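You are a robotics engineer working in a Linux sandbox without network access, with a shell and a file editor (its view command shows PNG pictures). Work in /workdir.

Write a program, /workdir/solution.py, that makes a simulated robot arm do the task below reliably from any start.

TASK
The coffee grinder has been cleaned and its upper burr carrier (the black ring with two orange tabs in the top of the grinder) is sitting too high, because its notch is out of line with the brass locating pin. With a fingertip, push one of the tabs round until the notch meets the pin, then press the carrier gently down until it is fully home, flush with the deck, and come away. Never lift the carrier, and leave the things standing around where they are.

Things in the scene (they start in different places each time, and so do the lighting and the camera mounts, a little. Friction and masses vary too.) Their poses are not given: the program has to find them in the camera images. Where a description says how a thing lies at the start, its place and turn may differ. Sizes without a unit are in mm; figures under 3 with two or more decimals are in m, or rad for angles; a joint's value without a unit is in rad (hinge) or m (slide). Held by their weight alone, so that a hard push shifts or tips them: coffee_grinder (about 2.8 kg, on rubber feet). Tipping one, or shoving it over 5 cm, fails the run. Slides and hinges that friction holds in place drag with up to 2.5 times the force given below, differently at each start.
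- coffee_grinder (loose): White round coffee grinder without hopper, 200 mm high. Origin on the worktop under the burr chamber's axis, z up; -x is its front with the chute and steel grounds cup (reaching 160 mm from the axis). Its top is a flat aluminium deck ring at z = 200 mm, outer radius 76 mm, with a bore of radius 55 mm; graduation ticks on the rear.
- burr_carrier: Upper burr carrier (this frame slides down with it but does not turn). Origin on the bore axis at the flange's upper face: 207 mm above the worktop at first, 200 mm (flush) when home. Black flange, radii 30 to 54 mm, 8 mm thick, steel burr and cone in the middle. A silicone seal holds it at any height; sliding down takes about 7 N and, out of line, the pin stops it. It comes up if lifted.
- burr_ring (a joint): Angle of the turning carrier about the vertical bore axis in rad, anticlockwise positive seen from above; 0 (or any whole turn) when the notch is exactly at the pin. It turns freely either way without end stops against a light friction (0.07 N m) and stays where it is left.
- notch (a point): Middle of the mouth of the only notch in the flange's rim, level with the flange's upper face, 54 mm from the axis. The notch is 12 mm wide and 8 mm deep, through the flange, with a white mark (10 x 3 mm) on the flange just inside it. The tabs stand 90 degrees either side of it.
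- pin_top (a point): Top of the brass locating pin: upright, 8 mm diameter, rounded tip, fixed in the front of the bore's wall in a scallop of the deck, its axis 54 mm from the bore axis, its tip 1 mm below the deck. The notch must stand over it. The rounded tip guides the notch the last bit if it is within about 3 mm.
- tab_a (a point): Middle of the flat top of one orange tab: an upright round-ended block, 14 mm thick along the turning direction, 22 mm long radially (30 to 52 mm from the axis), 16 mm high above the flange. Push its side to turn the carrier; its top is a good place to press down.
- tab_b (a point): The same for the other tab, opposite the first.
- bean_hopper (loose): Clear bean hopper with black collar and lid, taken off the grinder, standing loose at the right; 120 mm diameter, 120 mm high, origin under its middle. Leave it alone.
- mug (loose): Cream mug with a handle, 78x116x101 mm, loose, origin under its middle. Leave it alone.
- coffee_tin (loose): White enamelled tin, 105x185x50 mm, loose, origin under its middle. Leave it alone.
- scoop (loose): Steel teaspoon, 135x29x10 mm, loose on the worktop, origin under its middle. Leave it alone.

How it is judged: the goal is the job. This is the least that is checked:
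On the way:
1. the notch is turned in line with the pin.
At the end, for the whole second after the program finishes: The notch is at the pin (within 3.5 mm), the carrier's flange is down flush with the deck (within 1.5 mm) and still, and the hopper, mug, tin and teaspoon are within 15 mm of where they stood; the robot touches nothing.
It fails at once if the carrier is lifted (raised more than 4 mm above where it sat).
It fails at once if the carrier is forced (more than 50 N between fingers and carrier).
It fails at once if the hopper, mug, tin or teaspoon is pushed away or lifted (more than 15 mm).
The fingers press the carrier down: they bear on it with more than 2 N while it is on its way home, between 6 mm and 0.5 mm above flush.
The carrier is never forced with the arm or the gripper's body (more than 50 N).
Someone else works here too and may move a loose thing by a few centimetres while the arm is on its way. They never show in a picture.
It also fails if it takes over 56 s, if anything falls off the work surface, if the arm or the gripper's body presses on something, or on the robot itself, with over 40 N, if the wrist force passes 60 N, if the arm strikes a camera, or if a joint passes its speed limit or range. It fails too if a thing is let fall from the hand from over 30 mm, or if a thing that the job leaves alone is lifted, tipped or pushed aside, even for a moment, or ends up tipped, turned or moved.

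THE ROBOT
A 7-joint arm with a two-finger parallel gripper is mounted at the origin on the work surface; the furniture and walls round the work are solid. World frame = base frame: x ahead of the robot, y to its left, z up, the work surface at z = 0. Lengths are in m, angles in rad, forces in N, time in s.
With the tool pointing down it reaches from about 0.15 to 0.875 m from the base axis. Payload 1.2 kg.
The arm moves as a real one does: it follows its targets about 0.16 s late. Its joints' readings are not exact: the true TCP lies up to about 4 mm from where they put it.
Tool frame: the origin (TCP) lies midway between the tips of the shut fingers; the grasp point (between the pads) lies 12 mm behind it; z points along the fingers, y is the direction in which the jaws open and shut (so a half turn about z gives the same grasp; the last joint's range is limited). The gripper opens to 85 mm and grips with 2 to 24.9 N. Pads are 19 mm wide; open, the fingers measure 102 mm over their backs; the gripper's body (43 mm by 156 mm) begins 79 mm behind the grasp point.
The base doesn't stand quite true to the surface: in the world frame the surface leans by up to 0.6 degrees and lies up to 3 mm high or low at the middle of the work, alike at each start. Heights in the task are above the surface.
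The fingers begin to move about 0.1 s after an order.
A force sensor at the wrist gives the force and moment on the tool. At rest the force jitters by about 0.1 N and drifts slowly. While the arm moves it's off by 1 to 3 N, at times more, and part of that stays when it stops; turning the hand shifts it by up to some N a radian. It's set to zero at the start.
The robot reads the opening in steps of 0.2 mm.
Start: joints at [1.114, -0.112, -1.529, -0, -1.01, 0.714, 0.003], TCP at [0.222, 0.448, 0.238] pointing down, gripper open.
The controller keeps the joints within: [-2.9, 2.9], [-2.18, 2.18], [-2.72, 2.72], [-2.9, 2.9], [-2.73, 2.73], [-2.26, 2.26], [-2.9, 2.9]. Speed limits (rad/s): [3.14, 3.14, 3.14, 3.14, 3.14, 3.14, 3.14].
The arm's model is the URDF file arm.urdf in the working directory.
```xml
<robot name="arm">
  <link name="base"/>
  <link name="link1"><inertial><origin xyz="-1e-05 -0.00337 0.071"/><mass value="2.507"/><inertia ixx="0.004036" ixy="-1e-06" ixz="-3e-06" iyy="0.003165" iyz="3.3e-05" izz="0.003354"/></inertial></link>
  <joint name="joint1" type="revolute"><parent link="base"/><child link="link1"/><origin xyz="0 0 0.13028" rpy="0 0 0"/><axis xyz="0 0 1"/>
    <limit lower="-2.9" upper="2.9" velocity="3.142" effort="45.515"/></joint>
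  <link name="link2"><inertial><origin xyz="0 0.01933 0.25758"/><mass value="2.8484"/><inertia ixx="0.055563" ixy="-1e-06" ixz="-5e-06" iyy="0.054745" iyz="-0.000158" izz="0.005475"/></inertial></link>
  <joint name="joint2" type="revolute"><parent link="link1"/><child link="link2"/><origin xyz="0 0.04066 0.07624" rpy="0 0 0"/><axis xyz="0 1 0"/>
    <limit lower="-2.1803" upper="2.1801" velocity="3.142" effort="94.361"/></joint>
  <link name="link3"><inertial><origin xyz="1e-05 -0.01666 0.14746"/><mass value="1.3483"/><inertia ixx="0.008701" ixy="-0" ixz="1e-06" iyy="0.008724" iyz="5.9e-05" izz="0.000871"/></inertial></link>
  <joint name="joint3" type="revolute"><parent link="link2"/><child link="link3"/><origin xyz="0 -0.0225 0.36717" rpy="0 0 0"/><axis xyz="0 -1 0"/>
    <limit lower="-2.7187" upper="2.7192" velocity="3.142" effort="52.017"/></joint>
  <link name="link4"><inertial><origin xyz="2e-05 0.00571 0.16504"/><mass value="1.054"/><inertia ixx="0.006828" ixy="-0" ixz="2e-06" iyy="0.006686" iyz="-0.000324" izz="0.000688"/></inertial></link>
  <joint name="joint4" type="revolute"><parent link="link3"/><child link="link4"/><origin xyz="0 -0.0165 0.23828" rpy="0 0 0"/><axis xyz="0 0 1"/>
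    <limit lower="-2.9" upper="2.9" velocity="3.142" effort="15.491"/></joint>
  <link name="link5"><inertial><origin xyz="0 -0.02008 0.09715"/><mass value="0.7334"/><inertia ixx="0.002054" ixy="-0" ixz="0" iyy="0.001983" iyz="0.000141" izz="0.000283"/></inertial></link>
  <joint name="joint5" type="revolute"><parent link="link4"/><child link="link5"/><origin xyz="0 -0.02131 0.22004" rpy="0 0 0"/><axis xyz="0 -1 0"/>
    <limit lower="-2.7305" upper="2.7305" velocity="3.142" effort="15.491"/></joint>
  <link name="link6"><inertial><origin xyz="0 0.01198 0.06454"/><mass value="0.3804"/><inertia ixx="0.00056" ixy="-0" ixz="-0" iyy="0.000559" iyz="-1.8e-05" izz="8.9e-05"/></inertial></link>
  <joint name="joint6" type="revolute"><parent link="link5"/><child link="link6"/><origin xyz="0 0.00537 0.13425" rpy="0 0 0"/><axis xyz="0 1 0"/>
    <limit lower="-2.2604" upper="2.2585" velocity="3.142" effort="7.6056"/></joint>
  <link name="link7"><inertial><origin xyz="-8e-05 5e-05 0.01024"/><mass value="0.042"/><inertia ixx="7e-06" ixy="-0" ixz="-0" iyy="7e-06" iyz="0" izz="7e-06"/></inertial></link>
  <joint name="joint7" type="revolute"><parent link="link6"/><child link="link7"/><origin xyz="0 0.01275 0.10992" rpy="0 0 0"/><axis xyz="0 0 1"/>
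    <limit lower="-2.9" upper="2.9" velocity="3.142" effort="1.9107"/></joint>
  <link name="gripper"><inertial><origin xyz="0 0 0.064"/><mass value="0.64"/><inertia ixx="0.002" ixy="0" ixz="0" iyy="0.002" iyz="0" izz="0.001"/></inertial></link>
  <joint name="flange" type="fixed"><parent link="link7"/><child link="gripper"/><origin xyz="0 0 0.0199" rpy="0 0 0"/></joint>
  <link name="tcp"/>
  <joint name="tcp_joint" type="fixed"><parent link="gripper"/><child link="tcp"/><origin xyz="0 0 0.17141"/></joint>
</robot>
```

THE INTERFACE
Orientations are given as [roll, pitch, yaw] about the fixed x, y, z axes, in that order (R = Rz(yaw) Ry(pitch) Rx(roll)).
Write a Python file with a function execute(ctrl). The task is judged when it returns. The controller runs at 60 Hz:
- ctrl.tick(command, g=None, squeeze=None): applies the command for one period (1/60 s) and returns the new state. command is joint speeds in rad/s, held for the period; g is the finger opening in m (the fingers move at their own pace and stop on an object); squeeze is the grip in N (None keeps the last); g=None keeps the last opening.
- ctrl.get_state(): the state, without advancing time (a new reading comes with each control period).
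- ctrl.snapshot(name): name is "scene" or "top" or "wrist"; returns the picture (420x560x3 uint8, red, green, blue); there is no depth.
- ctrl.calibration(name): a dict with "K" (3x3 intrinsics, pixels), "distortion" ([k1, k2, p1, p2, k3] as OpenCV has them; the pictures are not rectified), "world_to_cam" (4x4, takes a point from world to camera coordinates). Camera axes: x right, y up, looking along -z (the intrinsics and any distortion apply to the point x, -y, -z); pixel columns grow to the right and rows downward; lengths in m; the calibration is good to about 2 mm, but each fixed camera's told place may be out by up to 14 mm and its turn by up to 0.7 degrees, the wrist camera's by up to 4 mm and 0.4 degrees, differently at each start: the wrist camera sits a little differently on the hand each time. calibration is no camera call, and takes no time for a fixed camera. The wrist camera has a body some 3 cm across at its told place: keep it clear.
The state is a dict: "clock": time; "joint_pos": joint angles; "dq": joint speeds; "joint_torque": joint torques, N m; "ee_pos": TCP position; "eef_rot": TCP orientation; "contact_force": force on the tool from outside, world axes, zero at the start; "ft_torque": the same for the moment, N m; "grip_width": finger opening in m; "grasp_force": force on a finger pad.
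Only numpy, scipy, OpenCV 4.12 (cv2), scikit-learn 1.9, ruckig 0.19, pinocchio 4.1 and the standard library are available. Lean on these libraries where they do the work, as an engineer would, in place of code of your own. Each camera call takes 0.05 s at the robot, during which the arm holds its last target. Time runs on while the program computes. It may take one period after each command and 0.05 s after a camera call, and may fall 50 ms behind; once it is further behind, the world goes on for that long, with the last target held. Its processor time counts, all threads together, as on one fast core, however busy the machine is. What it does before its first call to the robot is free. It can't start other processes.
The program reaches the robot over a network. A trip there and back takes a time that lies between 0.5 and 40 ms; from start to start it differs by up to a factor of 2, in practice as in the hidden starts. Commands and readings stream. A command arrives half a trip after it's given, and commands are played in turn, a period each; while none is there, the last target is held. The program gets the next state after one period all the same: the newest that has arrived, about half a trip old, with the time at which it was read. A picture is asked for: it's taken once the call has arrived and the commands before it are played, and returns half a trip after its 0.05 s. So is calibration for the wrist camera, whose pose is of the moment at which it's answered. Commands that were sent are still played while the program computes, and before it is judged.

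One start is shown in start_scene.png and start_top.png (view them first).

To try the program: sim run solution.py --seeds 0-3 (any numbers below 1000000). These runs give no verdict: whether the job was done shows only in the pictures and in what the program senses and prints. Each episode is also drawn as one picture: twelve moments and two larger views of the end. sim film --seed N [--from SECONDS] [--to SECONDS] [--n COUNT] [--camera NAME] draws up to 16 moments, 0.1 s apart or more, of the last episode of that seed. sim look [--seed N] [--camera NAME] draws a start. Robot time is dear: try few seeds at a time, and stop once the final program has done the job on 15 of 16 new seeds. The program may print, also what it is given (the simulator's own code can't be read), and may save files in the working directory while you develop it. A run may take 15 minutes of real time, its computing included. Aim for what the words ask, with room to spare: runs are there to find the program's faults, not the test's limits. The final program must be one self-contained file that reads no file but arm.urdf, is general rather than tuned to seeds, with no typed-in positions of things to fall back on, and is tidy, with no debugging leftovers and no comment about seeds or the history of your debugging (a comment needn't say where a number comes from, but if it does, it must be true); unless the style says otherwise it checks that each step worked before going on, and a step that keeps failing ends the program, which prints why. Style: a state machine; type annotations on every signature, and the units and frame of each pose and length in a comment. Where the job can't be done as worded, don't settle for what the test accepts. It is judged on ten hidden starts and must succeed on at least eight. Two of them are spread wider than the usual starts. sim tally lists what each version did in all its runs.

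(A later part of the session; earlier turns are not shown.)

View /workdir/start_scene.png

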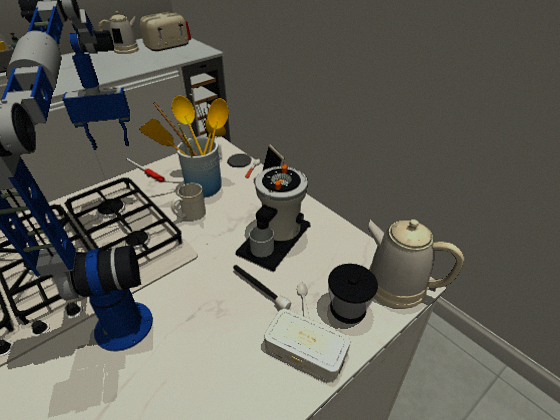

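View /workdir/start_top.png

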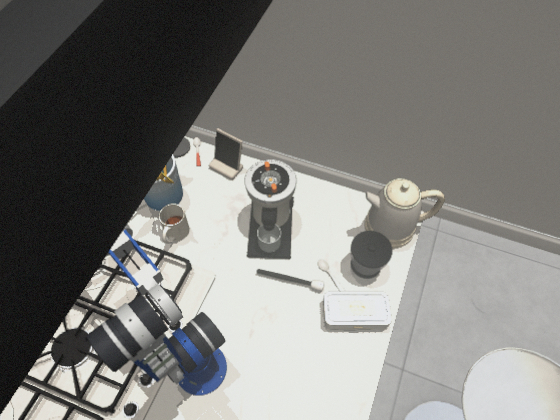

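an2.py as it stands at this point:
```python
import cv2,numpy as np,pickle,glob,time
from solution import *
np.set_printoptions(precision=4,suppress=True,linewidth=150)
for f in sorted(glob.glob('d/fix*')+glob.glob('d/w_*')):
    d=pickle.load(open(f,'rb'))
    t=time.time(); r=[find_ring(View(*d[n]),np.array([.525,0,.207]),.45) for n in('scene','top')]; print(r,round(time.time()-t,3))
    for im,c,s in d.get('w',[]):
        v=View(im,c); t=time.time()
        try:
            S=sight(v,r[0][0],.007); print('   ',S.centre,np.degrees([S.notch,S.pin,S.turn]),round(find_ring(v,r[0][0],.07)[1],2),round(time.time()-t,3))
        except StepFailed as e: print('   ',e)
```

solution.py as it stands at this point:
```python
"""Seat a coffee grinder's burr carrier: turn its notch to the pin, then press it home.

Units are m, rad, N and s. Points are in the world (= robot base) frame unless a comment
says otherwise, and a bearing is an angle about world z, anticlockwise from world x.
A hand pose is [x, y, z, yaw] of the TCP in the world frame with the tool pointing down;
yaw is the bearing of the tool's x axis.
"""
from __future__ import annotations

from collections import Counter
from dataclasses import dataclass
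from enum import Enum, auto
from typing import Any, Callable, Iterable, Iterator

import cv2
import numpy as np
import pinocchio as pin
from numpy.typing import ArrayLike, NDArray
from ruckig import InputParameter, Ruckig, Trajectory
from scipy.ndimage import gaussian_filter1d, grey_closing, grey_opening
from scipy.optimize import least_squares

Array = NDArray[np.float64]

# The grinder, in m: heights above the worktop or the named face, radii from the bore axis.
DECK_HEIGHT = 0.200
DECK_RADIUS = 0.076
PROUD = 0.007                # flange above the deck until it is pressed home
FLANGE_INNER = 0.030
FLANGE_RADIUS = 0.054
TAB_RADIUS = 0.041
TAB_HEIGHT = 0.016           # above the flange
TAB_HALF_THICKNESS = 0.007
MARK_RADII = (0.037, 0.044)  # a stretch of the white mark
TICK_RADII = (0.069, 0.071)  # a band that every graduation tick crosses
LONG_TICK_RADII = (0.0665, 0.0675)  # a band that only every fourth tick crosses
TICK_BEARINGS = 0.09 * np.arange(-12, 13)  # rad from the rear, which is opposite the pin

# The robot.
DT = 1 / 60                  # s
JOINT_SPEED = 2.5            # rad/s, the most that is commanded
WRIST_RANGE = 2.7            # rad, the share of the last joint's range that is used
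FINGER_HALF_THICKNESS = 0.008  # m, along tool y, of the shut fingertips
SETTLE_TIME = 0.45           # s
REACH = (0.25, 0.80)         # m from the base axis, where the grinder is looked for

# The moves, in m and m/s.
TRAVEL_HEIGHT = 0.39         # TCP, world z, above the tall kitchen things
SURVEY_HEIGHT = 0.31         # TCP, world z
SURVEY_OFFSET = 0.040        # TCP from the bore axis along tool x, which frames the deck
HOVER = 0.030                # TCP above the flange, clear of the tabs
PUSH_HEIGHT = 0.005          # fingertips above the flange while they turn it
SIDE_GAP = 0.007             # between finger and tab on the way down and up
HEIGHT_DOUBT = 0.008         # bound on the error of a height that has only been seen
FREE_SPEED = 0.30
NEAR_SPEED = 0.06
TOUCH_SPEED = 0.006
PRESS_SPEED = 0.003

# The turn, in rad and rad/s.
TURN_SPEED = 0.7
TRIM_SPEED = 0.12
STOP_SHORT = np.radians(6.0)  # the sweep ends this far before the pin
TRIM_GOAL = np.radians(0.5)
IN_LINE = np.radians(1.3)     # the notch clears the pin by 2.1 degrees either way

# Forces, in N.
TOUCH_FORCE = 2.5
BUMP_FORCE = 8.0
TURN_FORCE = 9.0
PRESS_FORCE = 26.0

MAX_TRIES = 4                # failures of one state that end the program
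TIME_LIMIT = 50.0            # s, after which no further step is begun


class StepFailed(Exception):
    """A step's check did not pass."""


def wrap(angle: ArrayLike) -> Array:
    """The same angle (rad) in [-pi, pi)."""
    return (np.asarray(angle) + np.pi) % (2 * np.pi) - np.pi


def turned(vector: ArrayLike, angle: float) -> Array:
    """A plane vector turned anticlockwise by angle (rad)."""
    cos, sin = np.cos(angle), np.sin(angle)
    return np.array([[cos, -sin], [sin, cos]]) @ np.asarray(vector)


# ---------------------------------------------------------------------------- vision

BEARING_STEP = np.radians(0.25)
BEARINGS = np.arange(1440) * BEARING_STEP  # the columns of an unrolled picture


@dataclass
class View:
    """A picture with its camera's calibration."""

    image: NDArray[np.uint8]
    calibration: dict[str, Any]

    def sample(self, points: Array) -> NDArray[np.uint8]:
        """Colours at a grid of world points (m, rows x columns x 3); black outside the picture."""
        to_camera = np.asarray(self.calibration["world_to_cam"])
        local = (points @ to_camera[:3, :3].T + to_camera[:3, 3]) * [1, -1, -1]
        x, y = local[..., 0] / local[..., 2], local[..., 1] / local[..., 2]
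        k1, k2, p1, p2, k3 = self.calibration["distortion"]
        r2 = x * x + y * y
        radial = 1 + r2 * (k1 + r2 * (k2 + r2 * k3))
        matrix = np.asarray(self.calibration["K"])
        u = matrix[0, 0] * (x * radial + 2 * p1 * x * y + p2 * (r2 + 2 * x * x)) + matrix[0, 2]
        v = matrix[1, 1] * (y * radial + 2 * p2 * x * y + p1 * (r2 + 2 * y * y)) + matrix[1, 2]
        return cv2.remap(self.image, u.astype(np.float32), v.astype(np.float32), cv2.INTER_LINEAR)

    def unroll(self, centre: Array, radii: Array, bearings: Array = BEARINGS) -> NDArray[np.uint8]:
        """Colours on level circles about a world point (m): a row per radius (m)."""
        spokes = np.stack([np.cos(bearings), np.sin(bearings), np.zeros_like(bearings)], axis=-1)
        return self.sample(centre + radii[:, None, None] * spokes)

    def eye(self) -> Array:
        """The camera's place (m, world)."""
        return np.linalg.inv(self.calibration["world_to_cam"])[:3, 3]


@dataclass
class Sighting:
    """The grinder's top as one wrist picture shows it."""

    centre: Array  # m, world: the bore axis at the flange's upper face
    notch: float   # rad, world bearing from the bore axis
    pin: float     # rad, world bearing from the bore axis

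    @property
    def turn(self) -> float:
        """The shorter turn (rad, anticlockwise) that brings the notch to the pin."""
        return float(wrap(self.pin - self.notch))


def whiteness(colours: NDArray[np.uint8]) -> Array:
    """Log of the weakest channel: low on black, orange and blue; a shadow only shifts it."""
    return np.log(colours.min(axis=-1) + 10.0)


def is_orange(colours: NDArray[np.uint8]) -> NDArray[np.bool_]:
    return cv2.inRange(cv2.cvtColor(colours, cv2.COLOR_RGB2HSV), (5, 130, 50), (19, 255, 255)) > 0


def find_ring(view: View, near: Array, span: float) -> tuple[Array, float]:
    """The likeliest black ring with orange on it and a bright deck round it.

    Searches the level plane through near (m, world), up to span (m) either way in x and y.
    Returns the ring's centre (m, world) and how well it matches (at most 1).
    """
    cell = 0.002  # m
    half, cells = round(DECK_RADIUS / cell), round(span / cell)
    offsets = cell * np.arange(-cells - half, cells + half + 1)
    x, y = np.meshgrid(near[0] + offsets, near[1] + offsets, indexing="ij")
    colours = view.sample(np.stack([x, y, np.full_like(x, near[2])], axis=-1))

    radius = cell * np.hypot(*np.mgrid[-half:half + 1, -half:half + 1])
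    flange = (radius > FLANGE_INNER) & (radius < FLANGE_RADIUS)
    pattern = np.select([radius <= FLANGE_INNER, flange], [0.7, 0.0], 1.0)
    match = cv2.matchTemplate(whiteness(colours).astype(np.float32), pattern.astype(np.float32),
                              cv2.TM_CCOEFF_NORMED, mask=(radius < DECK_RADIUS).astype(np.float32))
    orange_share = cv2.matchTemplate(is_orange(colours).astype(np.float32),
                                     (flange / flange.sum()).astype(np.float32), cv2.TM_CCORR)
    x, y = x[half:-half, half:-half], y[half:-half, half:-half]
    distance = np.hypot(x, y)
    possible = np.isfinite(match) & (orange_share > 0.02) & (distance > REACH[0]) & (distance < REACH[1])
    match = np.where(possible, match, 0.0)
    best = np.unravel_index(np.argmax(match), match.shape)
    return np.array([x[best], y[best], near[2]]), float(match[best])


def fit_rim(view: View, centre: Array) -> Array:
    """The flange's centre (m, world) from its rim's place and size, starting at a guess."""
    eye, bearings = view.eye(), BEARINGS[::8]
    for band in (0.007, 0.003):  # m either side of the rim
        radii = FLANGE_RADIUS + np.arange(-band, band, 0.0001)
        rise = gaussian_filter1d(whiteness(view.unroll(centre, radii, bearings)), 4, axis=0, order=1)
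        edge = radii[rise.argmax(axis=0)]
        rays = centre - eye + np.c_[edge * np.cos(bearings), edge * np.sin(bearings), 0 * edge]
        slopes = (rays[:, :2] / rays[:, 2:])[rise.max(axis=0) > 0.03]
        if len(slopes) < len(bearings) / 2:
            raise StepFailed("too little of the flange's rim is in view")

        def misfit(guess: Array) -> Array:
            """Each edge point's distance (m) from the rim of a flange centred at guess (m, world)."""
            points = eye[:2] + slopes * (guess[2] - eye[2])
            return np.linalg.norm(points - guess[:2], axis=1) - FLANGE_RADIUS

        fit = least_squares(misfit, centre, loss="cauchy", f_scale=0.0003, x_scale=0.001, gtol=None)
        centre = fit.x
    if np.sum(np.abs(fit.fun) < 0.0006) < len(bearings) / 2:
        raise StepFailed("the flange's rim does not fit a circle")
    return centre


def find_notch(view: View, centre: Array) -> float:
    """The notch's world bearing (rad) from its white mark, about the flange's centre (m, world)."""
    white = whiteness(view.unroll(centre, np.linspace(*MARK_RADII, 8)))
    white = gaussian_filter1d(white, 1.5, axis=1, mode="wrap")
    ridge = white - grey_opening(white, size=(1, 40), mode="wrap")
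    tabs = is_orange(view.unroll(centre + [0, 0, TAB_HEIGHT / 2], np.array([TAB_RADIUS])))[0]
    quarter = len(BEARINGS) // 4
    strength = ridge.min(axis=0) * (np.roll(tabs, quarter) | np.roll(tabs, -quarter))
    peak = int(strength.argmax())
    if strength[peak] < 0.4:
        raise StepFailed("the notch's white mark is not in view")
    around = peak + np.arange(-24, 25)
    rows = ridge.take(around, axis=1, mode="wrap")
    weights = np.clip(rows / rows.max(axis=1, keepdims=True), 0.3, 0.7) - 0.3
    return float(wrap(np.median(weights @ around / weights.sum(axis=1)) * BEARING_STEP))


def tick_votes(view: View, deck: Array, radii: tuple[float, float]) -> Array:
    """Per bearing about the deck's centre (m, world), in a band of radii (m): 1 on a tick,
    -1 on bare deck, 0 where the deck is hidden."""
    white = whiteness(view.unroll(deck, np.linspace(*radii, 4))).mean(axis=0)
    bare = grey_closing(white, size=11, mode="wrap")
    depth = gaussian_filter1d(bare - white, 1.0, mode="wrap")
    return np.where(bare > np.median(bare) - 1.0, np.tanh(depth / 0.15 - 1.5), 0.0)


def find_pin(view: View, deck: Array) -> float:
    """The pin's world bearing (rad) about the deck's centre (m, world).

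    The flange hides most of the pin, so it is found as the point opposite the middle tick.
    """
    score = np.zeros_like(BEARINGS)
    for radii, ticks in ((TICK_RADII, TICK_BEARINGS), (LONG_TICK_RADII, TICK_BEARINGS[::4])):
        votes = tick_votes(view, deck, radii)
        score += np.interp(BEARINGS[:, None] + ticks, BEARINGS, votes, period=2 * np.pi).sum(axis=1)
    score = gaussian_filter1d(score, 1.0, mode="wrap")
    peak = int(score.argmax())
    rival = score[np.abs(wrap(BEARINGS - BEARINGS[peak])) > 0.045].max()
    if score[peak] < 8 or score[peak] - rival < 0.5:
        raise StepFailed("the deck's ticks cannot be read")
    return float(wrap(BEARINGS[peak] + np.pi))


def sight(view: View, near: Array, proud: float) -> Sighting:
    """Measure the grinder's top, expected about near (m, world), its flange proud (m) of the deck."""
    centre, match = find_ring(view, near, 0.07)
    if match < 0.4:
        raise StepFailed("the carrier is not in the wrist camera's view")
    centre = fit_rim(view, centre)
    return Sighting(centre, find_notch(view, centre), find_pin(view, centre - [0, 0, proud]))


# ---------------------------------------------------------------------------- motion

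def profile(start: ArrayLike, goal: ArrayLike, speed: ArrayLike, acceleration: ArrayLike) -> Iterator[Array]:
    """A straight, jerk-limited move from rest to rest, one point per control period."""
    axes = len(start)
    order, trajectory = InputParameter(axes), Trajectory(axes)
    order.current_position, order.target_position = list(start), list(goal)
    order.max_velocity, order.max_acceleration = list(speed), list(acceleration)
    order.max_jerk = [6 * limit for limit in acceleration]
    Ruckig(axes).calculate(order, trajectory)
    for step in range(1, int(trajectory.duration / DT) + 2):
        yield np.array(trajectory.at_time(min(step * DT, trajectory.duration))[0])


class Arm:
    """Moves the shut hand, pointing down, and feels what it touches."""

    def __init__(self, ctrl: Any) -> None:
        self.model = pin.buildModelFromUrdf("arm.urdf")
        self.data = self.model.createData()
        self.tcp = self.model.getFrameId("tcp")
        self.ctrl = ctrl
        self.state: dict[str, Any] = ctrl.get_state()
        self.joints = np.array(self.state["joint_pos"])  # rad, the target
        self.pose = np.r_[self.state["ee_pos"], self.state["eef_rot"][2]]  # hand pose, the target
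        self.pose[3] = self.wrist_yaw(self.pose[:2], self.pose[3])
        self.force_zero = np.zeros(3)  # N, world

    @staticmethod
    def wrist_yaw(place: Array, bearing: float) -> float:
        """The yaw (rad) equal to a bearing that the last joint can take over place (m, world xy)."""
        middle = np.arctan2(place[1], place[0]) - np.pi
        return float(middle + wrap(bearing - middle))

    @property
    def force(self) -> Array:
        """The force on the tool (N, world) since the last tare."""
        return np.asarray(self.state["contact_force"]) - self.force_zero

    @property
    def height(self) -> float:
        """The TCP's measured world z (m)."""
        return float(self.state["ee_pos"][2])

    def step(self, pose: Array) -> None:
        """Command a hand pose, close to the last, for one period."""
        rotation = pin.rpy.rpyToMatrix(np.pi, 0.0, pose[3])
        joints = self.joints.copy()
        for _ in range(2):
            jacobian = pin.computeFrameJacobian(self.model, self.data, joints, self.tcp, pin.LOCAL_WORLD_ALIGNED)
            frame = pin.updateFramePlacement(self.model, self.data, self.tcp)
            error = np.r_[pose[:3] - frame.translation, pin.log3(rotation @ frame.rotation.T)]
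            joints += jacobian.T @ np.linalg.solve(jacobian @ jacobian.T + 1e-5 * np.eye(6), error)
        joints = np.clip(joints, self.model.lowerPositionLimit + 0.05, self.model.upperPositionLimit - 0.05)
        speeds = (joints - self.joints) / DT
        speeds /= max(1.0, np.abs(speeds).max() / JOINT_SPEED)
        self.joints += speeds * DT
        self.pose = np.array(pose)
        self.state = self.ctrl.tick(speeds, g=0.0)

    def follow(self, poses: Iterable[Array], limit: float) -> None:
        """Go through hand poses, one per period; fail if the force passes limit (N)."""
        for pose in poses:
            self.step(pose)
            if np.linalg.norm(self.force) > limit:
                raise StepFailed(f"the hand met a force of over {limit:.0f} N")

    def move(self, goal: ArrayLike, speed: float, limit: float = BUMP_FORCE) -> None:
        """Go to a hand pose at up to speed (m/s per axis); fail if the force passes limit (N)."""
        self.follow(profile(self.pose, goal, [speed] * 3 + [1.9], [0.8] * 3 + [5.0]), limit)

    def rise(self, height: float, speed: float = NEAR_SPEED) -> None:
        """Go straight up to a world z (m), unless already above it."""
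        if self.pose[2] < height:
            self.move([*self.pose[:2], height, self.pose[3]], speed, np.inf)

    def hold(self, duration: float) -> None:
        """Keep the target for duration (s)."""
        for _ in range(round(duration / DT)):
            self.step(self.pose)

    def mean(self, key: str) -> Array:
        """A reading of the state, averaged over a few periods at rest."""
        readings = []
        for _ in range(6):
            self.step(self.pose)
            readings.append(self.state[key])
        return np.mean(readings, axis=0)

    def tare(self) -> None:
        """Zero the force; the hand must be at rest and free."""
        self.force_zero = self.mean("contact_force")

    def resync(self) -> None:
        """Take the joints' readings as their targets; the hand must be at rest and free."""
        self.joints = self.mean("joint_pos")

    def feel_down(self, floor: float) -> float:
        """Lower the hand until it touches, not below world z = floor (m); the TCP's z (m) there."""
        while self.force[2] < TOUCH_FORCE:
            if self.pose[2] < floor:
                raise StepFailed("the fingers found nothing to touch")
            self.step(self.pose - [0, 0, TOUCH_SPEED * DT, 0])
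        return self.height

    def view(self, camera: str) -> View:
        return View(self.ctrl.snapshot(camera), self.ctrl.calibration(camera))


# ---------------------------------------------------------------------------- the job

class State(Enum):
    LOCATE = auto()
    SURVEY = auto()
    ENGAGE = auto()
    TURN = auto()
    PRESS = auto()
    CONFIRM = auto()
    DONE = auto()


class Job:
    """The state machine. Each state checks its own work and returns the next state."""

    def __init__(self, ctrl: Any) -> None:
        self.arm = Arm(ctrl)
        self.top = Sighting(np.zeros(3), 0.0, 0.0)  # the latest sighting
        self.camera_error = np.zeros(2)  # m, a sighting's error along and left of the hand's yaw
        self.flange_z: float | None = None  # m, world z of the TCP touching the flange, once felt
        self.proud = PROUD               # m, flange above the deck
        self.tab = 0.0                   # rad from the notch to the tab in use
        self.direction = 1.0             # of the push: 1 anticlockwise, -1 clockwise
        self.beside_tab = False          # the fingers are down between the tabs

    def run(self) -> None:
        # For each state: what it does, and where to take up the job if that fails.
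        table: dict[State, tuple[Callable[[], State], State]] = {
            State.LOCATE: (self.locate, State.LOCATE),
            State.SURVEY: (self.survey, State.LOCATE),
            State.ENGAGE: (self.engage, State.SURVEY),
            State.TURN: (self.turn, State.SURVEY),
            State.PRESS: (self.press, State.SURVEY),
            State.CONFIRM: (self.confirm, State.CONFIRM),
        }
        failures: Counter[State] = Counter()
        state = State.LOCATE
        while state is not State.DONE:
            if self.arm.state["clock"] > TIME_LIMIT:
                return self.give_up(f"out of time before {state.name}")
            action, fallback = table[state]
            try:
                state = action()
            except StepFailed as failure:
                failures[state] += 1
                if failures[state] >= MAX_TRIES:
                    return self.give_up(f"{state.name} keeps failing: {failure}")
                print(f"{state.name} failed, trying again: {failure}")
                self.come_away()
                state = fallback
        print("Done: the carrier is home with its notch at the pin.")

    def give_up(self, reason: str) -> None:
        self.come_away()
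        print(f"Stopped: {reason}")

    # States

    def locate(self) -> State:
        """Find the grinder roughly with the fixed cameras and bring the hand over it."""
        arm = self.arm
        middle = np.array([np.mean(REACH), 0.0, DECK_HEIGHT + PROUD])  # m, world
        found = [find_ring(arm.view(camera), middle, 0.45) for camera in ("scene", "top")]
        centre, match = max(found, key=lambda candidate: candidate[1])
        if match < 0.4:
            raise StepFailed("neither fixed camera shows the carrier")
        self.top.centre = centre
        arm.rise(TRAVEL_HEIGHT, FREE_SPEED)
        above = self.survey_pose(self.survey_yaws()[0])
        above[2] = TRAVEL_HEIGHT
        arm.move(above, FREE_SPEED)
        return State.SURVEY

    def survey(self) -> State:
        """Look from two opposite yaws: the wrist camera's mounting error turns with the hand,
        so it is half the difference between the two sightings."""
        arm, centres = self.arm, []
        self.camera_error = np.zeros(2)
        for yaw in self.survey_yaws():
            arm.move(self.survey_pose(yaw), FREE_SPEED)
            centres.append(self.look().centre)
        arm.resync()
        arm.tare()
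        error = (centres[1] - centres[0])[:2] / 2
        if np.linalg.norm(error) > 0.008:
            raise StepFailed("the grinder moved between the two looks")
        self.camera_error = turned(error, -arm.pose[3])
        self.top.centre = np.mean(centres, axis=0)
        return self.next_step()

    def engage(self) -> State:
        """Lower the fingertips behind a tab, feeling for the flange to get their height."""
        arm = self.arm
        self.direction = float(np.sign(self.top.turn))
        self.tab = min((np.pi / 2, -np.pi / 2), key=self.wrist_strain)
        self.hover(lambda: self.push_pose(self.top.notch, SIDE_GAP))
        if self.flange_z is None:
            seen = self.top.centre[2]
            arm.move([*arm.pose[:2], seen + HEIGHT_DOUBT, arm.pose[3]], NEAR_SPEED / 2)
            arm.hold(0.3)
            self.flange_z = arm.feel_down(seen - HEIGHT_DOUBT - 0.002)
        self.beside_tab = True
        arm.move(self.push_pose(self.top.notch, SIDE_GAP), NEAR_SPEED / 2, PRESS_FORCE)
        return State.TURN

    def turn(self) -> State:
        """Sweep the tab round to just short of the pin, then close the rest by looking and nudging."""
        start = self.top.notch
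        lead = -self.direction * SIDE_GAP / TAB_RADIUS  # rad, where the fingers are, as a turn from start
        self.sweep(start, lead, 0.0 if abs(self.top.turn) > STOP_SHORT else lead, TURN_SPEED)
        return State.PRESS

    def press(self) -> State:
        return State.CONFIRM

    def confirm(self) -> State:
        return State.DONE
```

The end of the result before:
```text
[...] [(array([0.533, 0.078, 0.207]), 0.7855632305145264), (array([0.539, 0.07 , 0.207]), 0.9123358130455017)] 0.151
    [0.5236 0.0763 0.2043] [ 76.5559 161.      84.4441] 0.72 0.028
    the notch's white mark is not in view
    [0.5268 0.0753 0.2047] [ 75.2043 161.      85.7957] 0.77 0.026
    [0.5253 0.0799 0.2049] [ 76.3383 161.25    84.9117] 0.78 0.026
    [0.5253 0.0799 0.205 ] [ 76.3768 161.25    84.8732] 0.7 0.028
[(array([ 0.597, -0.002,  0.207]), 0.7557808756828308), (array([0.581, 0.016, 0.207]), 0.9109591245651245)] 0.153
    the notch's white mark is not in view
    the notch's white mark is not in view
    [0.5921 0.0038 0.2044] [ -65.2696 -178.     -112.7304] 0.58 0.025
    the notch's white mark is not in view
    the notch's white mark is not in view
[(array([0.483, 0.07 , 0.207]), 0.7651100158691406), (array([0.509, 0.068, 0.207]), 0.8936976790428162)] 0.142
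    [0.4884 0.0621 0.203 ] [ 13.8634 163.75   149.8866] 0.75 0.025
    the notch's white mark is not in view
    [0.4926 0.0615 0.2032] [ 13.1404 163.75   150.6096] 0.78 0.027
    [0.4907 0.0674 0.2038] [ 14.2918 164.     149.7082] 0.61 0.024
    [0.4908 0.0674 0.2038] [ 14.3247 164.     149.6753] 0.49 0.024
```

```bash
cd /workdir; cat > an3.py <<'E'
import cv2,numpy as np,pickle,glob,time
from solution import *
np.set_printoptions(precision=2,suppress=True,linewidth=150)
rows=[]
for f in sorted(glob.glob('d/w_*')):
    d=pickle.load(open(f,'rb'))
    c0=find_ring(View(*d['top']),np.array([.525,0,.207]),.45)[0]
    for im,c,s in d['w'][1:4]:
        v=View(im,c); C=fit_rim(v,find_ring(v,c0,.07)[0])
        print(C*1e3,(v.eye()-C)*1e3)
        u=v.unroll(C,np.arange(.060,.026,-.0003)).copy(); u[20,::6]=(255,0,0); u[80,::6]=(255,0,0); rows.append(u)
        t=v.unroll(C+[0,0,.008],np.array([.041])); h=cv2.cvtColor(t,cv2.COLOR_RGB2HSV)[0]; print(is_orange(t).sum(), h[h[:,1]>120][::25].tolist())
cv2.imwrite('m.png',np.vstack(rows)[...,::-1])
E
python an3.py
```

View /workdir/m.png

```text
[523.46  76.78 204.42] [ 38.06  20.86 210.83]
189 [[141, 159, 16], [21, 142, 18], [13, 212, 101], [14, 232, 113], [13, 219, 112], [3, 131, 84], [135, 182, 14], [14, 140, 20], [13, 220, 115], [15, 213, 205], [15, 204, 214], [15, 227, 184]]
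[526.83  75.27 204.72] [-11.28  30.3  209.59]
198 [[11, 138, 83], [15, 210, 202], [16, 211, 208], [15, 221, 201], [69, 149, 12], [15, 218, 200], [16, 218, 204], [16, 218, 207], [13, 222, 133]]
[525.25  79.88 204.87] [ 28.34 -27.9  210.14]
190 [[30, 159, 16], [12, 205, 107], [13, 207, 128], [14, 217, 127], [14, 236, 121], [77, 162, 11], [13, 216, 118], [14, 213, 129], [14, 221, 127], [13, 231, 119]]
[593.64   8.05 204.85] [ 30.87   6.88 210.64]
177 [[12, 146, 105], [14, 186, 204], [14, 190, 197], [13, 198, 188], [13, 209, 172], [15, 226, 202], [15, 206, 204], [12, 207, 142]]
[592.06   3.83 204.36] [-13.47  19.01 210.24]
192 [[11, 132, 85], [15, 193, 218], [15, 197, 215], [13, 193, 181], [11, 196, 116], [13, 197, 140], [12, 205, 138], [12, 204, 135]]
[598.23   5.94 206.03] [ 18.51 -36.58 209.24]
203 [[10, 153, 113], [14, 210, 203], [15, 202, 218], [14, 208, 216], [11, 181, 107], [14, 198, 213], [15, 197, 214], [13, 195, 207], [11, 179, 144]]
[488.84  63.73 204.08] [ 25.52  26.17 211.01]
198 [[11, 145, 97], [15, 216, 215], [17, 202, 217], [16, 221, 217], [25, 128, 12], [11, 179, 50], [16, 221, 216], [16, 215, 216], [15, 220, 210]]
[492.56  61.54 203.2 ] [-24.19  36.44 210.94]
186 [[10, 145, 72], [16, 215, 205], [16, 221, 204], [14, 226, 178], [9, 201, 75], [15, 217, 207], [16, 221, 205], [16, 228, 204]]
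[490.74  67.4  203.82] [ 15.67 -23.12 211.02]
178 [[11, 142, 120], [18, 192, 222], [17, 198, 222], [16, 212, 226], [14, 240, 132], [13, 204, 145], [14, 219, 142], [13, 226, 89]]
```

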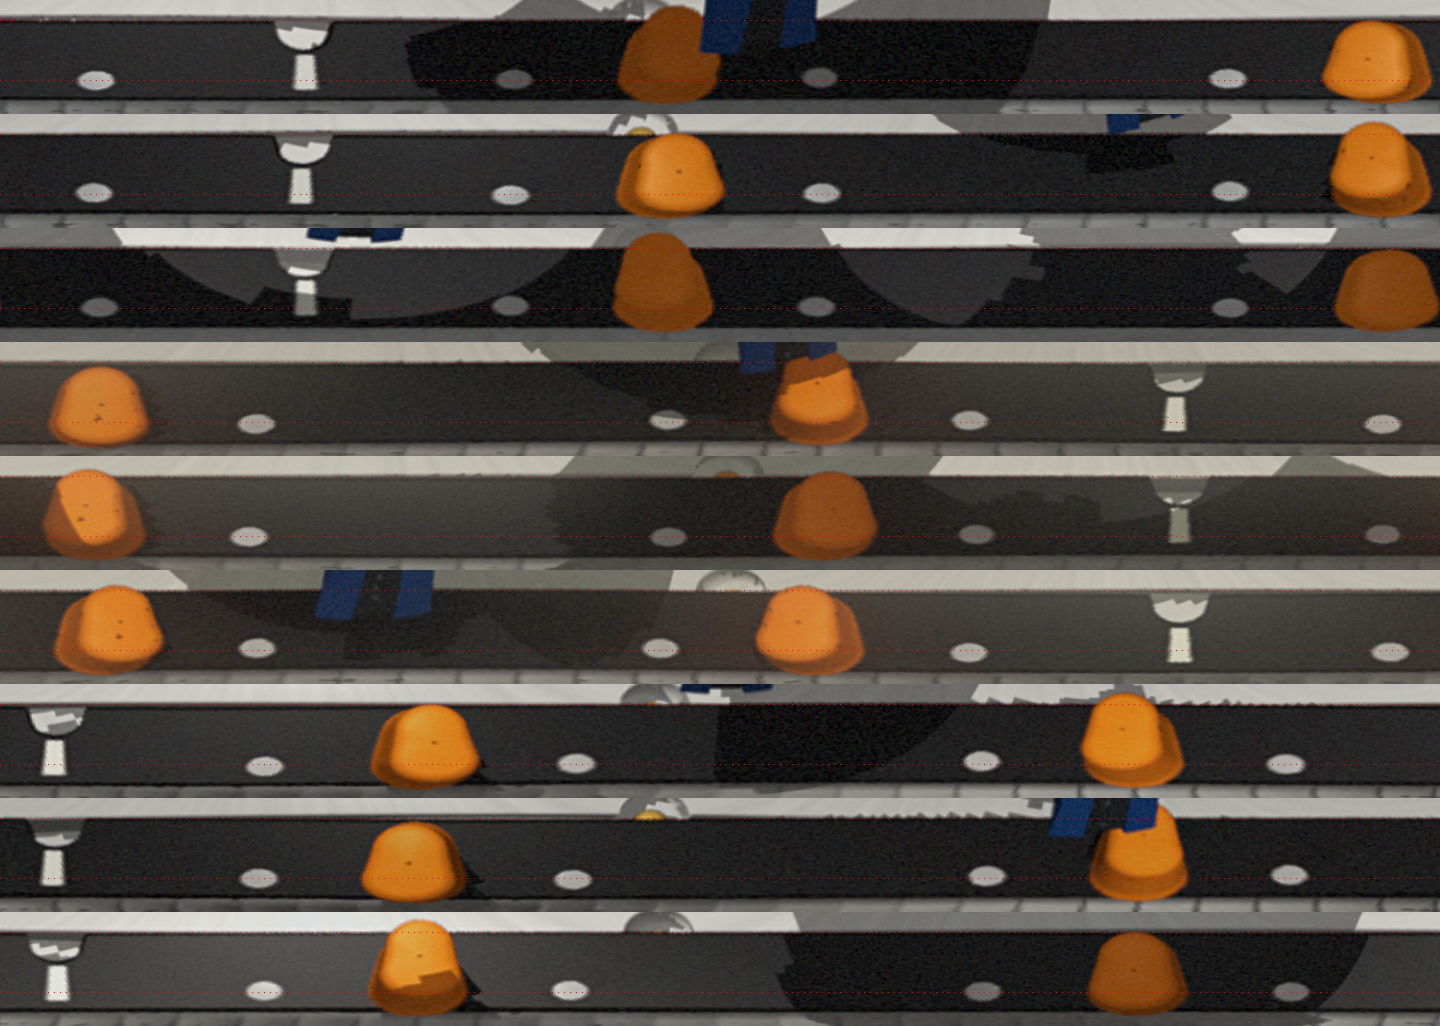

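```bash
cd /workdir; python - <<'E'
s=open('solution.py').read()
s=s.replace("MARK_RADII = (0.037, 0.044)  # a stretch of the white mark\n","""MARK_RADII = (0.035, 0.042)  # a stretch of the white mark
SCREW_RADIUS = 0.036         # the circle of the flange's four screw heads
SCREW_BEARINGS = np.array([0.9, np.pi - 0.9, np.pi + 0.9, -0.9])  # rad from the notch
""")
a=s.index("def find_notch"); b=s.index("def tick_votes")
s=s[:a]+'''def bright_spots(view: View, centre: Array, radii: Array) -> Array:
    """How far narrow bright things stand out, on circles of radii (m) about centre (m, world)."""
    white = gaussian_filter1d(whiteness(view.unroll(centre, radii)), 1.5, axis=1, mode="wrap")
    return white - grey_opening(white, size=(1, 60), mode="wrap")


def find_mark(view: View, centre: Array) -> float:
    """The white mark's rough world bearing (rad) about the flange's centre (m, world)."""
    strength = bright_spots(view, centre, np.linspace(*MARK_RADII, 8)).min(axis=0)
    tabs = is_orange(view.unroll(centre + [0, 0, TAB_HEIGHT / 2], np.array([TAB_RADIUS])))[0]
    quarter = len(BEARINGS) // 4
    strength *= np.roll(tabs, quarter) | np.roll(tabs, -quarter)
    strength = gaussian_filter1d(strength, 6, mode="wrap")
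    if strength.max() < 0.3:
        raise StepFailed("the notch's white mark is not in view")
    return float(BEARINGS[strength.argmax()])


def fit_flange(view: View, centre: Array, notch: float) -> tuple[Array, float]:
    """Refine the flange's centre (m, world) and the notch's world bearing (rad) on the mark and
    the screws, which lie in its face; the rim's outline shifts a little with the viewpoint."""
    spots = bright_spots(view, centre, SCREW_RADIUS + np.linspace(-0.001, 0.001, 5)).mean(axis=0)
    window = BEARING_STEP * np.arange(-32, 33)
    equations, shifts = [], []
    for bearing in notch + np.r_[0.0, SCREW_BEARINGS]:
        spot = np.interp(bearing + window, BEARINGS, spots, period=2 * np.pi)
        if spot.max() > 0.35 and max(spot[0], spot[-1]) < 0.4 * spot.max():
            weights = np.clip(spot / spot.max(), 0.35, 0.65) - 0.35
            shifts.append(weights @ window / weights.sum())
            equations.append([1.0, -np.sin(bearing), np.cos(bearing)])
    if len(shifts) < 3:
        raise StepFailed("too few of the flange's screws are in view")
    fit = np.linalg.lstsq(equations, shifts)[0]
    if np.abs(equations @ fit - shifts).max() > np.radians(1.0):
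        raise StepFailed("the flange's screws and mark disagree")
    return centre + np.r_[SCREW_RADIUS * fit[1:], 0.0], float(wrap(notch + fit[0]))


'''+s[b:]
s=s.replace('''    if match < 0.4:
        raise StepFailed("the carrier is not in the wrist camera's view")
    centre = fit_rim(view, centre)
    return Sighting(centre, find_notch(view, centre), find_pin(view, centre - [0, 0, proud]))''','''    if match < 0.25:
        raise StepFailed("the carrier is not in the wrist camera's view")
    centre = fit_rim(view, centre)
    centre, notch = fit_flange(view, centre, find_mark(view, centre))
    return Sighting(centre, notch, find_pin(view, centre - [0, 0, proud]))''')
s=s.replace("(5, 130, 50), (19, 255, 255)","(5, 130, 50), (21, 255, 255)")
s=s.replace("""BUMP_FORCE = 8.0
TURN_FORCE = 9.0
PRESS_FORCE = 26.0
""","""BUMP_FORCE = 15.0
TURN_FORCE = 10.0
PRESS_FORCE = 24.0
""")
s=s.replace('''    @staticmethod
    def wrist_yaw(place: Array, bearing: float) -> float:
        """The yaw (rad) equal to a bearing that the last joint can take over place (m, world xy)."""
        middle = np.arctan2(place[1], place[0]) - np.pi
        return float(middle + wrap(bearing - middle))

''','')
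s=s.replace("self.pose[3] = self.wrist_yaw(self.pose[:2], self.pose[3])","self.pose[3] = nearest(self.pose[3], neutral_yaw(self.pose))")
s=s.replace('''def turned(''','''def nearest(angle: float, reference: float) -> float:
    """The same angle (rad) within half a turn of reference (rad)."""
    return reference + float(wrap(angle - reference))


def turned(''')
s=s.replace('''class Arm:''','''def neutral_yaw(place: Array) -> float:
    """The hand's yaw (rad) over place (m, world) with the last joint in the middle of its range."""
    return float(np.arctan2(place[1], place[0]) - np.pi)


class Arm:''')
a=s.index("        self.tab = 0.0 "); b=s.index("    def run(")
s=s[:a]+'''        self.axis = np.zeros(2)          # m, world xy that the fingers circle about
        self.direction = 1.0             # of the push: 1 anticlockwise, -1 clockwise
        self.bearing = 0.0               # rad, world bearing of a tab that the fingers would just touch
        self.beside_tab = False          # the fingers are down between the tabs

'''+s[b:]
s=s.replace("State.TURN: (self.turn, State.SURVEY)","State.TURN: (self.turn, State.ENGAGE)")
a=s.index("        arm.rise(TRAVEL_HEIGHT, FREE_SPEED)")
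s=s[:a]+'''        arm.rise(TRAVEL_HEIGHT, FREE_SPEED)
        arm.move(self.hand_pose([SURVEY_OFFSET, 0], neutral_yaw(centre) + np.pi / 2, TRAVEL_HEIGHT), FREE_SPEED)
        return State.SURVEY

    def survey(self) -> State:
        """Look from two opposite yaws: the wrist camera's mounting error turns with the hand,
        so it is half the difference between the two sightings."""
        arm, centres = self.arm, []
        middle = neutral_yaw(self.top.centre)
        first = np.copysign(np.pi / 2, arm.pose[3] - middle)
        self.camera_error = np.zeros(2)
        for yaw in (middle + first, middle - first):
            arm.move(self.hand_pose([SURVEY_OFFSET, 0], yaw, SURVEY_HEIGHT), FREE_SPEED)
            centres.append(self.look().centre)
        arm.resync()
        error = (centres[1] - centres[0])[:2] / 2
        if np.linalg.norm(error) > 0.008:
            raise StepFailed("the grinder moved between the two looks")
        self.camera_error = turned(error, -arm.pose[3])
        self.top.centre = np.mean(centres, axis=0)
        return State.PRESS if abs(self.top.turn) < IN_LINE else State.ENGAGE

    def engage(self) -> State:
        """Lower the fingertips behind a tab, feeling for the flange to get their height."""
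        arm = self.arm
        self.direction = np.copysign(1.0, self.top.turn)
        # Of the two tabs, take the one whose path is nearer the middle of the last joint's range.
        middle = neutral_yaw(self.top.centre)
        halfway = self.top.notch + self.top.turn / 2
        side = min((np.pi / 2, -np.pi / 2), key=lambda offset: abs(wrap(halfway + offset - middle)))
        tab = nearest(halfway + side, middle) - self.top.turn / 2

        def behind_tab() -> Array:
            """Hand pose for the latest sighting."""
            self.axis = self.top.centre[:2]
            self.bearing = nearest(self.top.notch + side, tab) - self.direction * SIDE_GAP / TAB_RADIUS
            return self.push_pose(self.bearing)

        self.hover(behind_tab)
        if self.flange_z is None:
            seen = self.top.centre[2]
            arm.lower(seen + HEIGHT_DOUBT)
            self.flange_z = arm.feel_down(seen - HEIGHT_DOUBT)
        self.beside_tab = True
        arm.move(self.push_pose(self.bearing), NEAR_SPEED)
        return State.TURN

    def turn(self) -> State:
        """Sweep the tab round to just short of the pin, then close the rest by looking and nudging."""
        self.sweep(SIDE_GAP / TAB_RADIUS + self.remaining() - STOP_SHORT, TURN_SPEED)
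        for _ in range(MAX_NUDGES):
            if np.linalg.norm(self.look().centre[:2] - self.axis) > 0.005:
                raise StepFailed("the grinder has moved")
            if self.remaining() < TRIM_GOAL:
                break
            self.sweep(min(0.9 * self.remaining(), 2 * STOP_SHORT), TRIM_SPEED)
        if abs(self.top.turn) > IN_LINE:
            raise StepFailed(f"the notch is {np.degrees(self.top.turn):.1f} degrees off the pin")
        self.come_away()
        return State.PRESS

    def press(self) -> State:
        """Press slowly on a tab's top until the carrier stops, and check how far it went."""
        arm = self.arm
        side = min((np.pi / 2, -np.pi / 2), key=lambda offset: abs(wrap(self.top.notch + offset - arm.pose[3])))

        def on_tab() -> Array:
            """Hand pose for the latest sighting."""
            bearing = nearest(self.top.notch + side, neutral_yaw(self.top.centre))
            return self.hand_pose([TAB_RADIUS, 0], bearing, self.flange_height() + TAB_HEIGHT)

        self.hover(on_tab)
        if self.proud > PROUD / 2 and abs(self.top.turn) > 1.5 * IN_LINE:
            raise StepFailed("the notch is no longer at the pin")
        expected = on_tab()[2]
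        arm.lower(expected + (HEIGHT_DOUBT if self.flange_z is None else 0.003))
        touched = arm.feel_down(expected - HEIGHT_DOUBT)
        while arm.force[2] < PRESS_FORCE and arm.pose[2] > touched - self.proud - 0.012:
            arm.step(arm.pose - [0, 0, PRESS_SPEED * DT, 0])
        arm.hold(0.2)
        while arm.force[2] > TOUCH_FORCE and arm.pose[2] < touched:
            arm.step(arm.pose + [0, 0, TOUCH_SPEED * DT, 0])
        self.proud -= touched - arm.height
        print('proud', self.proud)
        self.come_away()
        return State.CONFIRM

    def confirm(self) -> State:
        """Come away, and check from there that the notch is still at the pin."""
        self.arm.move(self.hand_pose([SURVEY_OFFSET, 0], self.arm.pose[3], SURVEY_HEIGHT), FREE_SPEED)
        if abs(self.look().turn) * FLANGE_RADIUS > 0.003:
            raise StepFailed("the notch is not at the pin")
        return State.DONE

    # What the states share

    def look(self) -> Sighting:
        """Let the arm settle and take a new sighting with the wrist camera."""
        self.arm.hold(SETTLE_TIME)
        self.top = sight(self.arm.view("wrist"), self.top.centre, self.proud)
        self.top.centre[:2] -= turned(self.camera_error, self.arm.pose[3])
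        return self.top

    def remaining(self) -> float:
        """The turn (rad) still needed in the push's direction; negative past the pin."""
        return nearest(self.direction * self.top.turn, np.pi / 2)

    def flange_height(self) -> float:
        """World z (m) of the TCP on the flange: as felt, or until then as seen."""
        return self.top.centre[2] if self.flange_z is None else self.flange_z

    def hand_pose(self, offset: ArrayLike, bearing: float, height: float, axis: Array | None = None) -> Array:
        """The hand pose at world z = height (m) and at offset (m, along and left of the world bearing,
        rad) from axis (m, world xy; by default as last seen), its yaw as near bearing as it can be."""
        axis = self.top.centre[:2] if axis is None else axis
        middle = neutral_yaw(axis)
        yaw = np.clip(bearing, middle - WRIST_RANGE, middle + WRIST_RANGE)
        return np.r_[axis + turned(offset, bearing), height, yaw]

    def push_pose(self, bearing: float) -> Array:
        """The hand pose with a finger's back flat against a tab at a world bearing (rad)."""
        offset = [TAB_RADIUS, -self.direction * (TAB_HALF_THICKNESS + FINGER_HALF_THICKNESS)]
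        return self.hand_pose(offset, bearing, self.flange_height() + PUSH_HEIGHT, self.axis)

    def hover(self, target: Callable[[], Array]) -> None:
        """Stop above a hand pose that depends on the sighting, once a fresh look agrees with it."""
        for _ in range(3):
            self.arm.move(self.above(target()), FREE_SPEED)
            self.look()
            goal = self.above(target())
            if np.linalg.norm(goal[:2] - self.arm.pose[:2]) < 0.004:
                self.arm.tare()
                self.arm.move(goal, NEAR_SPEED)
                return
        raise StepFailed("the grinder does not stay where it was seen")

    def above(self, pose: Array) -> Array:
        """The hand pose over the given one, clear of the tabs."""
        return np.r_[pose[:2], self.flange_height() + HOVER, pose[3]]

    def sweep(self, angle: float, speed: float) -> None:
        """Carry the fingers on round the bore axis by angle (rad) at up to speed (rad/s)."""
        goal = self.bearing + self.direction * angle
        path = profile([self.bearing], [goal], [speed], [1.5])
        self.arm.follow((self.push_pose(bearing) for (bearing,) in path), TURN_FORCE)
        self.bearing = goal

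    def come_away(self) -> None:
        """Rise clear of the tabs, first backing off a tab's side so as not to drag the carrier up."""
        arm = self.arm
        if self.beside_tab:
            back = turned([0, -self.direction * SIDE_GAP], arm.pose[3])
            arm.move(arm.pose + np.r_[back, 0, 0], NEAR_SPEED, np.inf)
            self.beside_tab = False
        arm.rise(self.flange_height() + HOVER)


def execute(ctrl: Any) -> None:
    Job(ctrl).run()
'''
s=s.replace('''    def hold(self''','''    def lower(self, height: float) -> None:
        """Go straight down to a world z (m) short of any contact, and zero the force there."""
        self.move([*self.pose[:2], height, self.pose[3]], NEAR_SPEED / 2, 2 * TOUCH_FORCE)
        self.hold(0.25)
        if self.force[2] > 2 * TOUCH_FORCE:
            raise StepFailed("the fingers came down on something")
        self.tare()

    def hold(self''')
s=s.replace("MAX_TRIES = 4 ","MAX_NUDGES = 6               # after one sweep\nMAX_TRIES = 4 ")
open('solution.py','w').write(s)
E
python an2.py | tail -18
cat > mkdbg.py <<'E'
# builds dbg.py = solution.py + logging
s=open('solution.py').read()
s+='''

import pickle, time
LOG={'t':[],'v':[]}
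_step=Arm.step
def step(self,pose):
    _step(self,pose); s=self.state
    LOG['t'].append(np.r_[s['clock'],pose,s['ee_pos'],self.force,CUR[0]])
Arm.step=step
_view=Arm.view
def view(self,c):
    v=_view(self,c); LOG['v'].append((c,self.state['clock'],v.image,v.calibration)); return v
Arm.view=view
_look=Job.look
def look(self):
    t=_look(self)
    print(f"  {self.arm.state['clock']:.1f} {list(State)[CUR[0]].name} c={np.round(t.centre*1e3,1)} notch={np.degrees(t.notch):.2f} pin={np.degrees(t.pin):.2f} turn={np.degrees(t.turn):.2f} F={np.round(self.arm.force,1)}")
    return t
Job.look=look
CUR=[0]
def wrapstate(n,i):
    f=getattr(Job,n)
    def g(self):
        CUR[0]=i; return f(self)
    setattr(Job,n,g)
for i,st in enumerate(list(State)[:-1]): wrapstate(st.name.lower(),i)
def execute(ctrl):
    j=Job(ctrl)
    try: j.run()
    finally:
        print('flange_z',j.flange_z,'proud',j.proud,'cam',j.camera_error)
        pickle.dump(LOG,open(f'd/r_{time.time():.3f}.pkl','wb'))
'''
open('dbg.py','w').write(s)
E
```

```text
[(array([0.533, 0.078, 0.207]), 0.7855632305145264), (array([0.539, 0.07 , 0.207]), 0.9123358130455017)] 0.161
    [0.523  0.0759 0.2043] [ 75.8927 161.25    85.3573] 0.72 0.037
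    [0.5232 0.0763 0.2044] [ 75.9974 161.25    85.2526] 0.73 0.027
    [0.5272 0.0748 0.2047] [ 75.9351 161.25    85.3149] 0.77 0.026
    [0.525  0.0801 0.2049] [ 75.926 161.25   85.324] 0.78 0.025
    [0.5251 0.08   0.205 ] [ 75.9395 161.25    85.3105] 0.7 0.026
[(array([ 0.597, -0.002,  0.207]), 0.7557808756828308), (array([0.581, 0.016, 0.207]), 0.9109591245651245)] 0.158
    [0.5936 0.0071 0.2072] [ -65.4385 -177.5    -112.0615] 0.71 0.029
    [0.593  0.0078 0.2048] [ -65.2561 -177.75   -112.4939] 0.73 0.027
    [0.5924 0.0033 0.2044] [ -65.3307 -177.75   -112.4193] 0.58 0.028
    [0.5979 0.0068 0.206 ] [ -65.305 -177.75  -112.445] 0.72 0.026
    [0.5979 0.0067 0.2057] [ -65.2447 -177.75   -112.5053] 0.7 0.026
[(array([0.483, 0.07 , 0.207]), 0.7651100158691406), (array([0.509, 0.068, 0.207]), 0.8936976790428162)] 0.146
    [0.488  0.0618 0.203 ] [ 14.1785 164.     149.8215] 0.75 0.027
    [0.4883 0.0631 0.2041] [ 14.1964 164.     149.8036] 0.72 0.029
    [0.493  0.0609 0.2032] [ 14.168 164.    149.832] 0.78 0.028
    [0.4907 0.0675 0.2038] [ 14.1602 164.     149.8398] 0.61 0.026
    [0.4908 0.0675 0.2038] [ 14.1364 164.     149.8636] 0.49 0.025
```

```bash
cd /workdir; python mkdbg.py; sim run dbg.py --seeds 0-1; cat > plot.py <<'E'
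import cv2,numpy as np,pickle,glob,sys
n=int(sys.argv[1]); rows=[]
for f in sorted(glob.glob('d/r_*'))[-n:]:
    L=np.array(pickle.load(open(f,'rb'))['t']); t=L[:,0]
    im=np.full((300,1700,3),255,'u1')
    def pl(im,x,y,c): cv2.polylines(im,[np.c_[x,y].astype('i4')],False,c,1)
    for v in range(-5,35,5): cv2.line(im,(0,250-v*8),(1700,250-v*8),(220,220,220)); cv2.putText(im,str(v),(0,250-v*8),0,.4,(0,0,0))
    for k in range(0,42,2): cv2.putText(im,str(k),(k*30,297),0,.4,(0,0,0))
    pl(im,t*30,250-8*np.hypot(L[:,8],L[:,9]),(0,160,0)); pl(im,t*30,250-8*L[:,10],(0,0,255)); pl(im,t*30,250-(L[:,7]-.2)*4000,(255,0,0))
    P=L[(L[:,11]==4)&(L[:,7]<.235)]
    if len(P):
        z0=P[:,7].min()
        for k in range(15): cv2.line(im,(1300+k*28,0),(1300+k*28,300),(220,220,220))
        pl(im,1328+(P[:,7]-z0)*28000,250-8*P[:,10],(0,0,255)); pl(im,1328+(P[:,3]-z0)*28000,250-8*P[:,10],(200,150,0))
    rows.append(im)
cv2.imwrite('m.png',np.vstack(rows))
E
python plot.py 2
```

View /workdir/m.png

```text
seed 0: ran (33.06 s, 0.18 s of it while the program computed)
  peaks (forces smoothed over 0.04 s; joint_speed as a share of its limit): {'wrist_N': 22.25, 'joint_speed': 0.63}
  printed:
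      4.6 SURVEY c=[526.7  74.8 205.1] notch=75.87 pin=161.25 turn=85.38 F=[-0.2  0.2 -0.1]
      7.3 SURVEY c=[524.7  80.  204.4] notch=75.88 pin=161.25 turn=85.37 F=[ 0.2 -1.  -0.2]
      9.1 ENGAGE c=[526.1  76.7 204.5] notch=75.95 pin=161.50 turn=85.55 F=[ 0.3 -0.5 -0.1]
      15.9 TURN c=[527.2  77.2 204.3] notch=155.57 pin=161.25 turn=5.68 F=[-2.2  4.2  1.7]
      17.4 TURN c=[527.2  77.4 204.4] notch=161.43 pin=161.25 turn=-0.18 F=[-3.   3.9  1.5]
      19.5 PRESS c=[526.6  77.5 204.6] notch=161.49 pin=161.25 turn=-0.24 F=[-0.7  0.7 -0.3]
    proud -9.07888520156391e-05
      31.7 CONFIRM c=[525.9  77.5 197.3] notch=162.28 pin=161.25 turn=-1.03 F=[-0.4  0.2  0. ]
    Done: the carrier is home with its notch at the pin.
    flange_z 0.2050425801442455 proud -9.07888520156391e-05 cam [0.00268965 0.00069782]
seed 1: ran (37.14 s, 0.17 s of it while the program computed)
  peaks (forces smoothed over 0.04 s; joint_speed as a share of its limit): {'wrist_N': 22.58, 'joint_speed': 0.63}
  printed:
      4.8 SURVEY c=[592.2   2.8 205. ] notch=-65.37 pin=-177.75 turn=-112.38 F=[0.2 0.5 0.1]
      7.5 SURVEY c=[597.8   6.9 206.4] notch=-65.35 pin=-177.75 turn=-112.40 F=[-0.7  0.4  0.1]
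      9.8 ENGAGE c=[595.    6.2 204.4] notch=-65.24 pin=-177.50 turn=-112.26 F=[-0.3 -0.3  0.8]
      17.5 TURN c=[595.5   5.4 204.3] notch=-170.61 pin=-177.75 turn=-7.14 F=[-3.3 -1.   3.1]
      19.2 TURN c=[595.4   5.3 204.4] notch=-176.93 pin=-177.75 turn=-0.82 F=[-3.5 -2.  -1.6]
      20.1 TURN c=[595.4   5.2 204.4] notch=-177.74 pin=-177.75 turn=-0.01 F=[-3.9 -0.9 -2.6]
      22.1 PRESS c=[595.2   5.  205. ] notch=-177.83 pin=-177.75 turn=0.08 F=[-0.5  0.8  0. ]
    proud -2.6514092516866615e-05
    CONFIRM failed, trying again: the deck's ticks cannot be read
    CONFIRM failed, trying again: the deck's ticks cannot be read
    CONFIRM failed, trying again: the deck's ticks cannot be read
    Stopped: CONFIRM keeps failing: the deck's ticks cannot be read
    flange_z 0.20378110460874418 proud -2.6514092516866615e-05 cam [ 0.00195126 -0.00288681]
seed 0 drawn, picture: /workdir/pics/film_12_0.png
seed 1 drawn, picture: /workdir/pics/film_12_1.png
2 run
```

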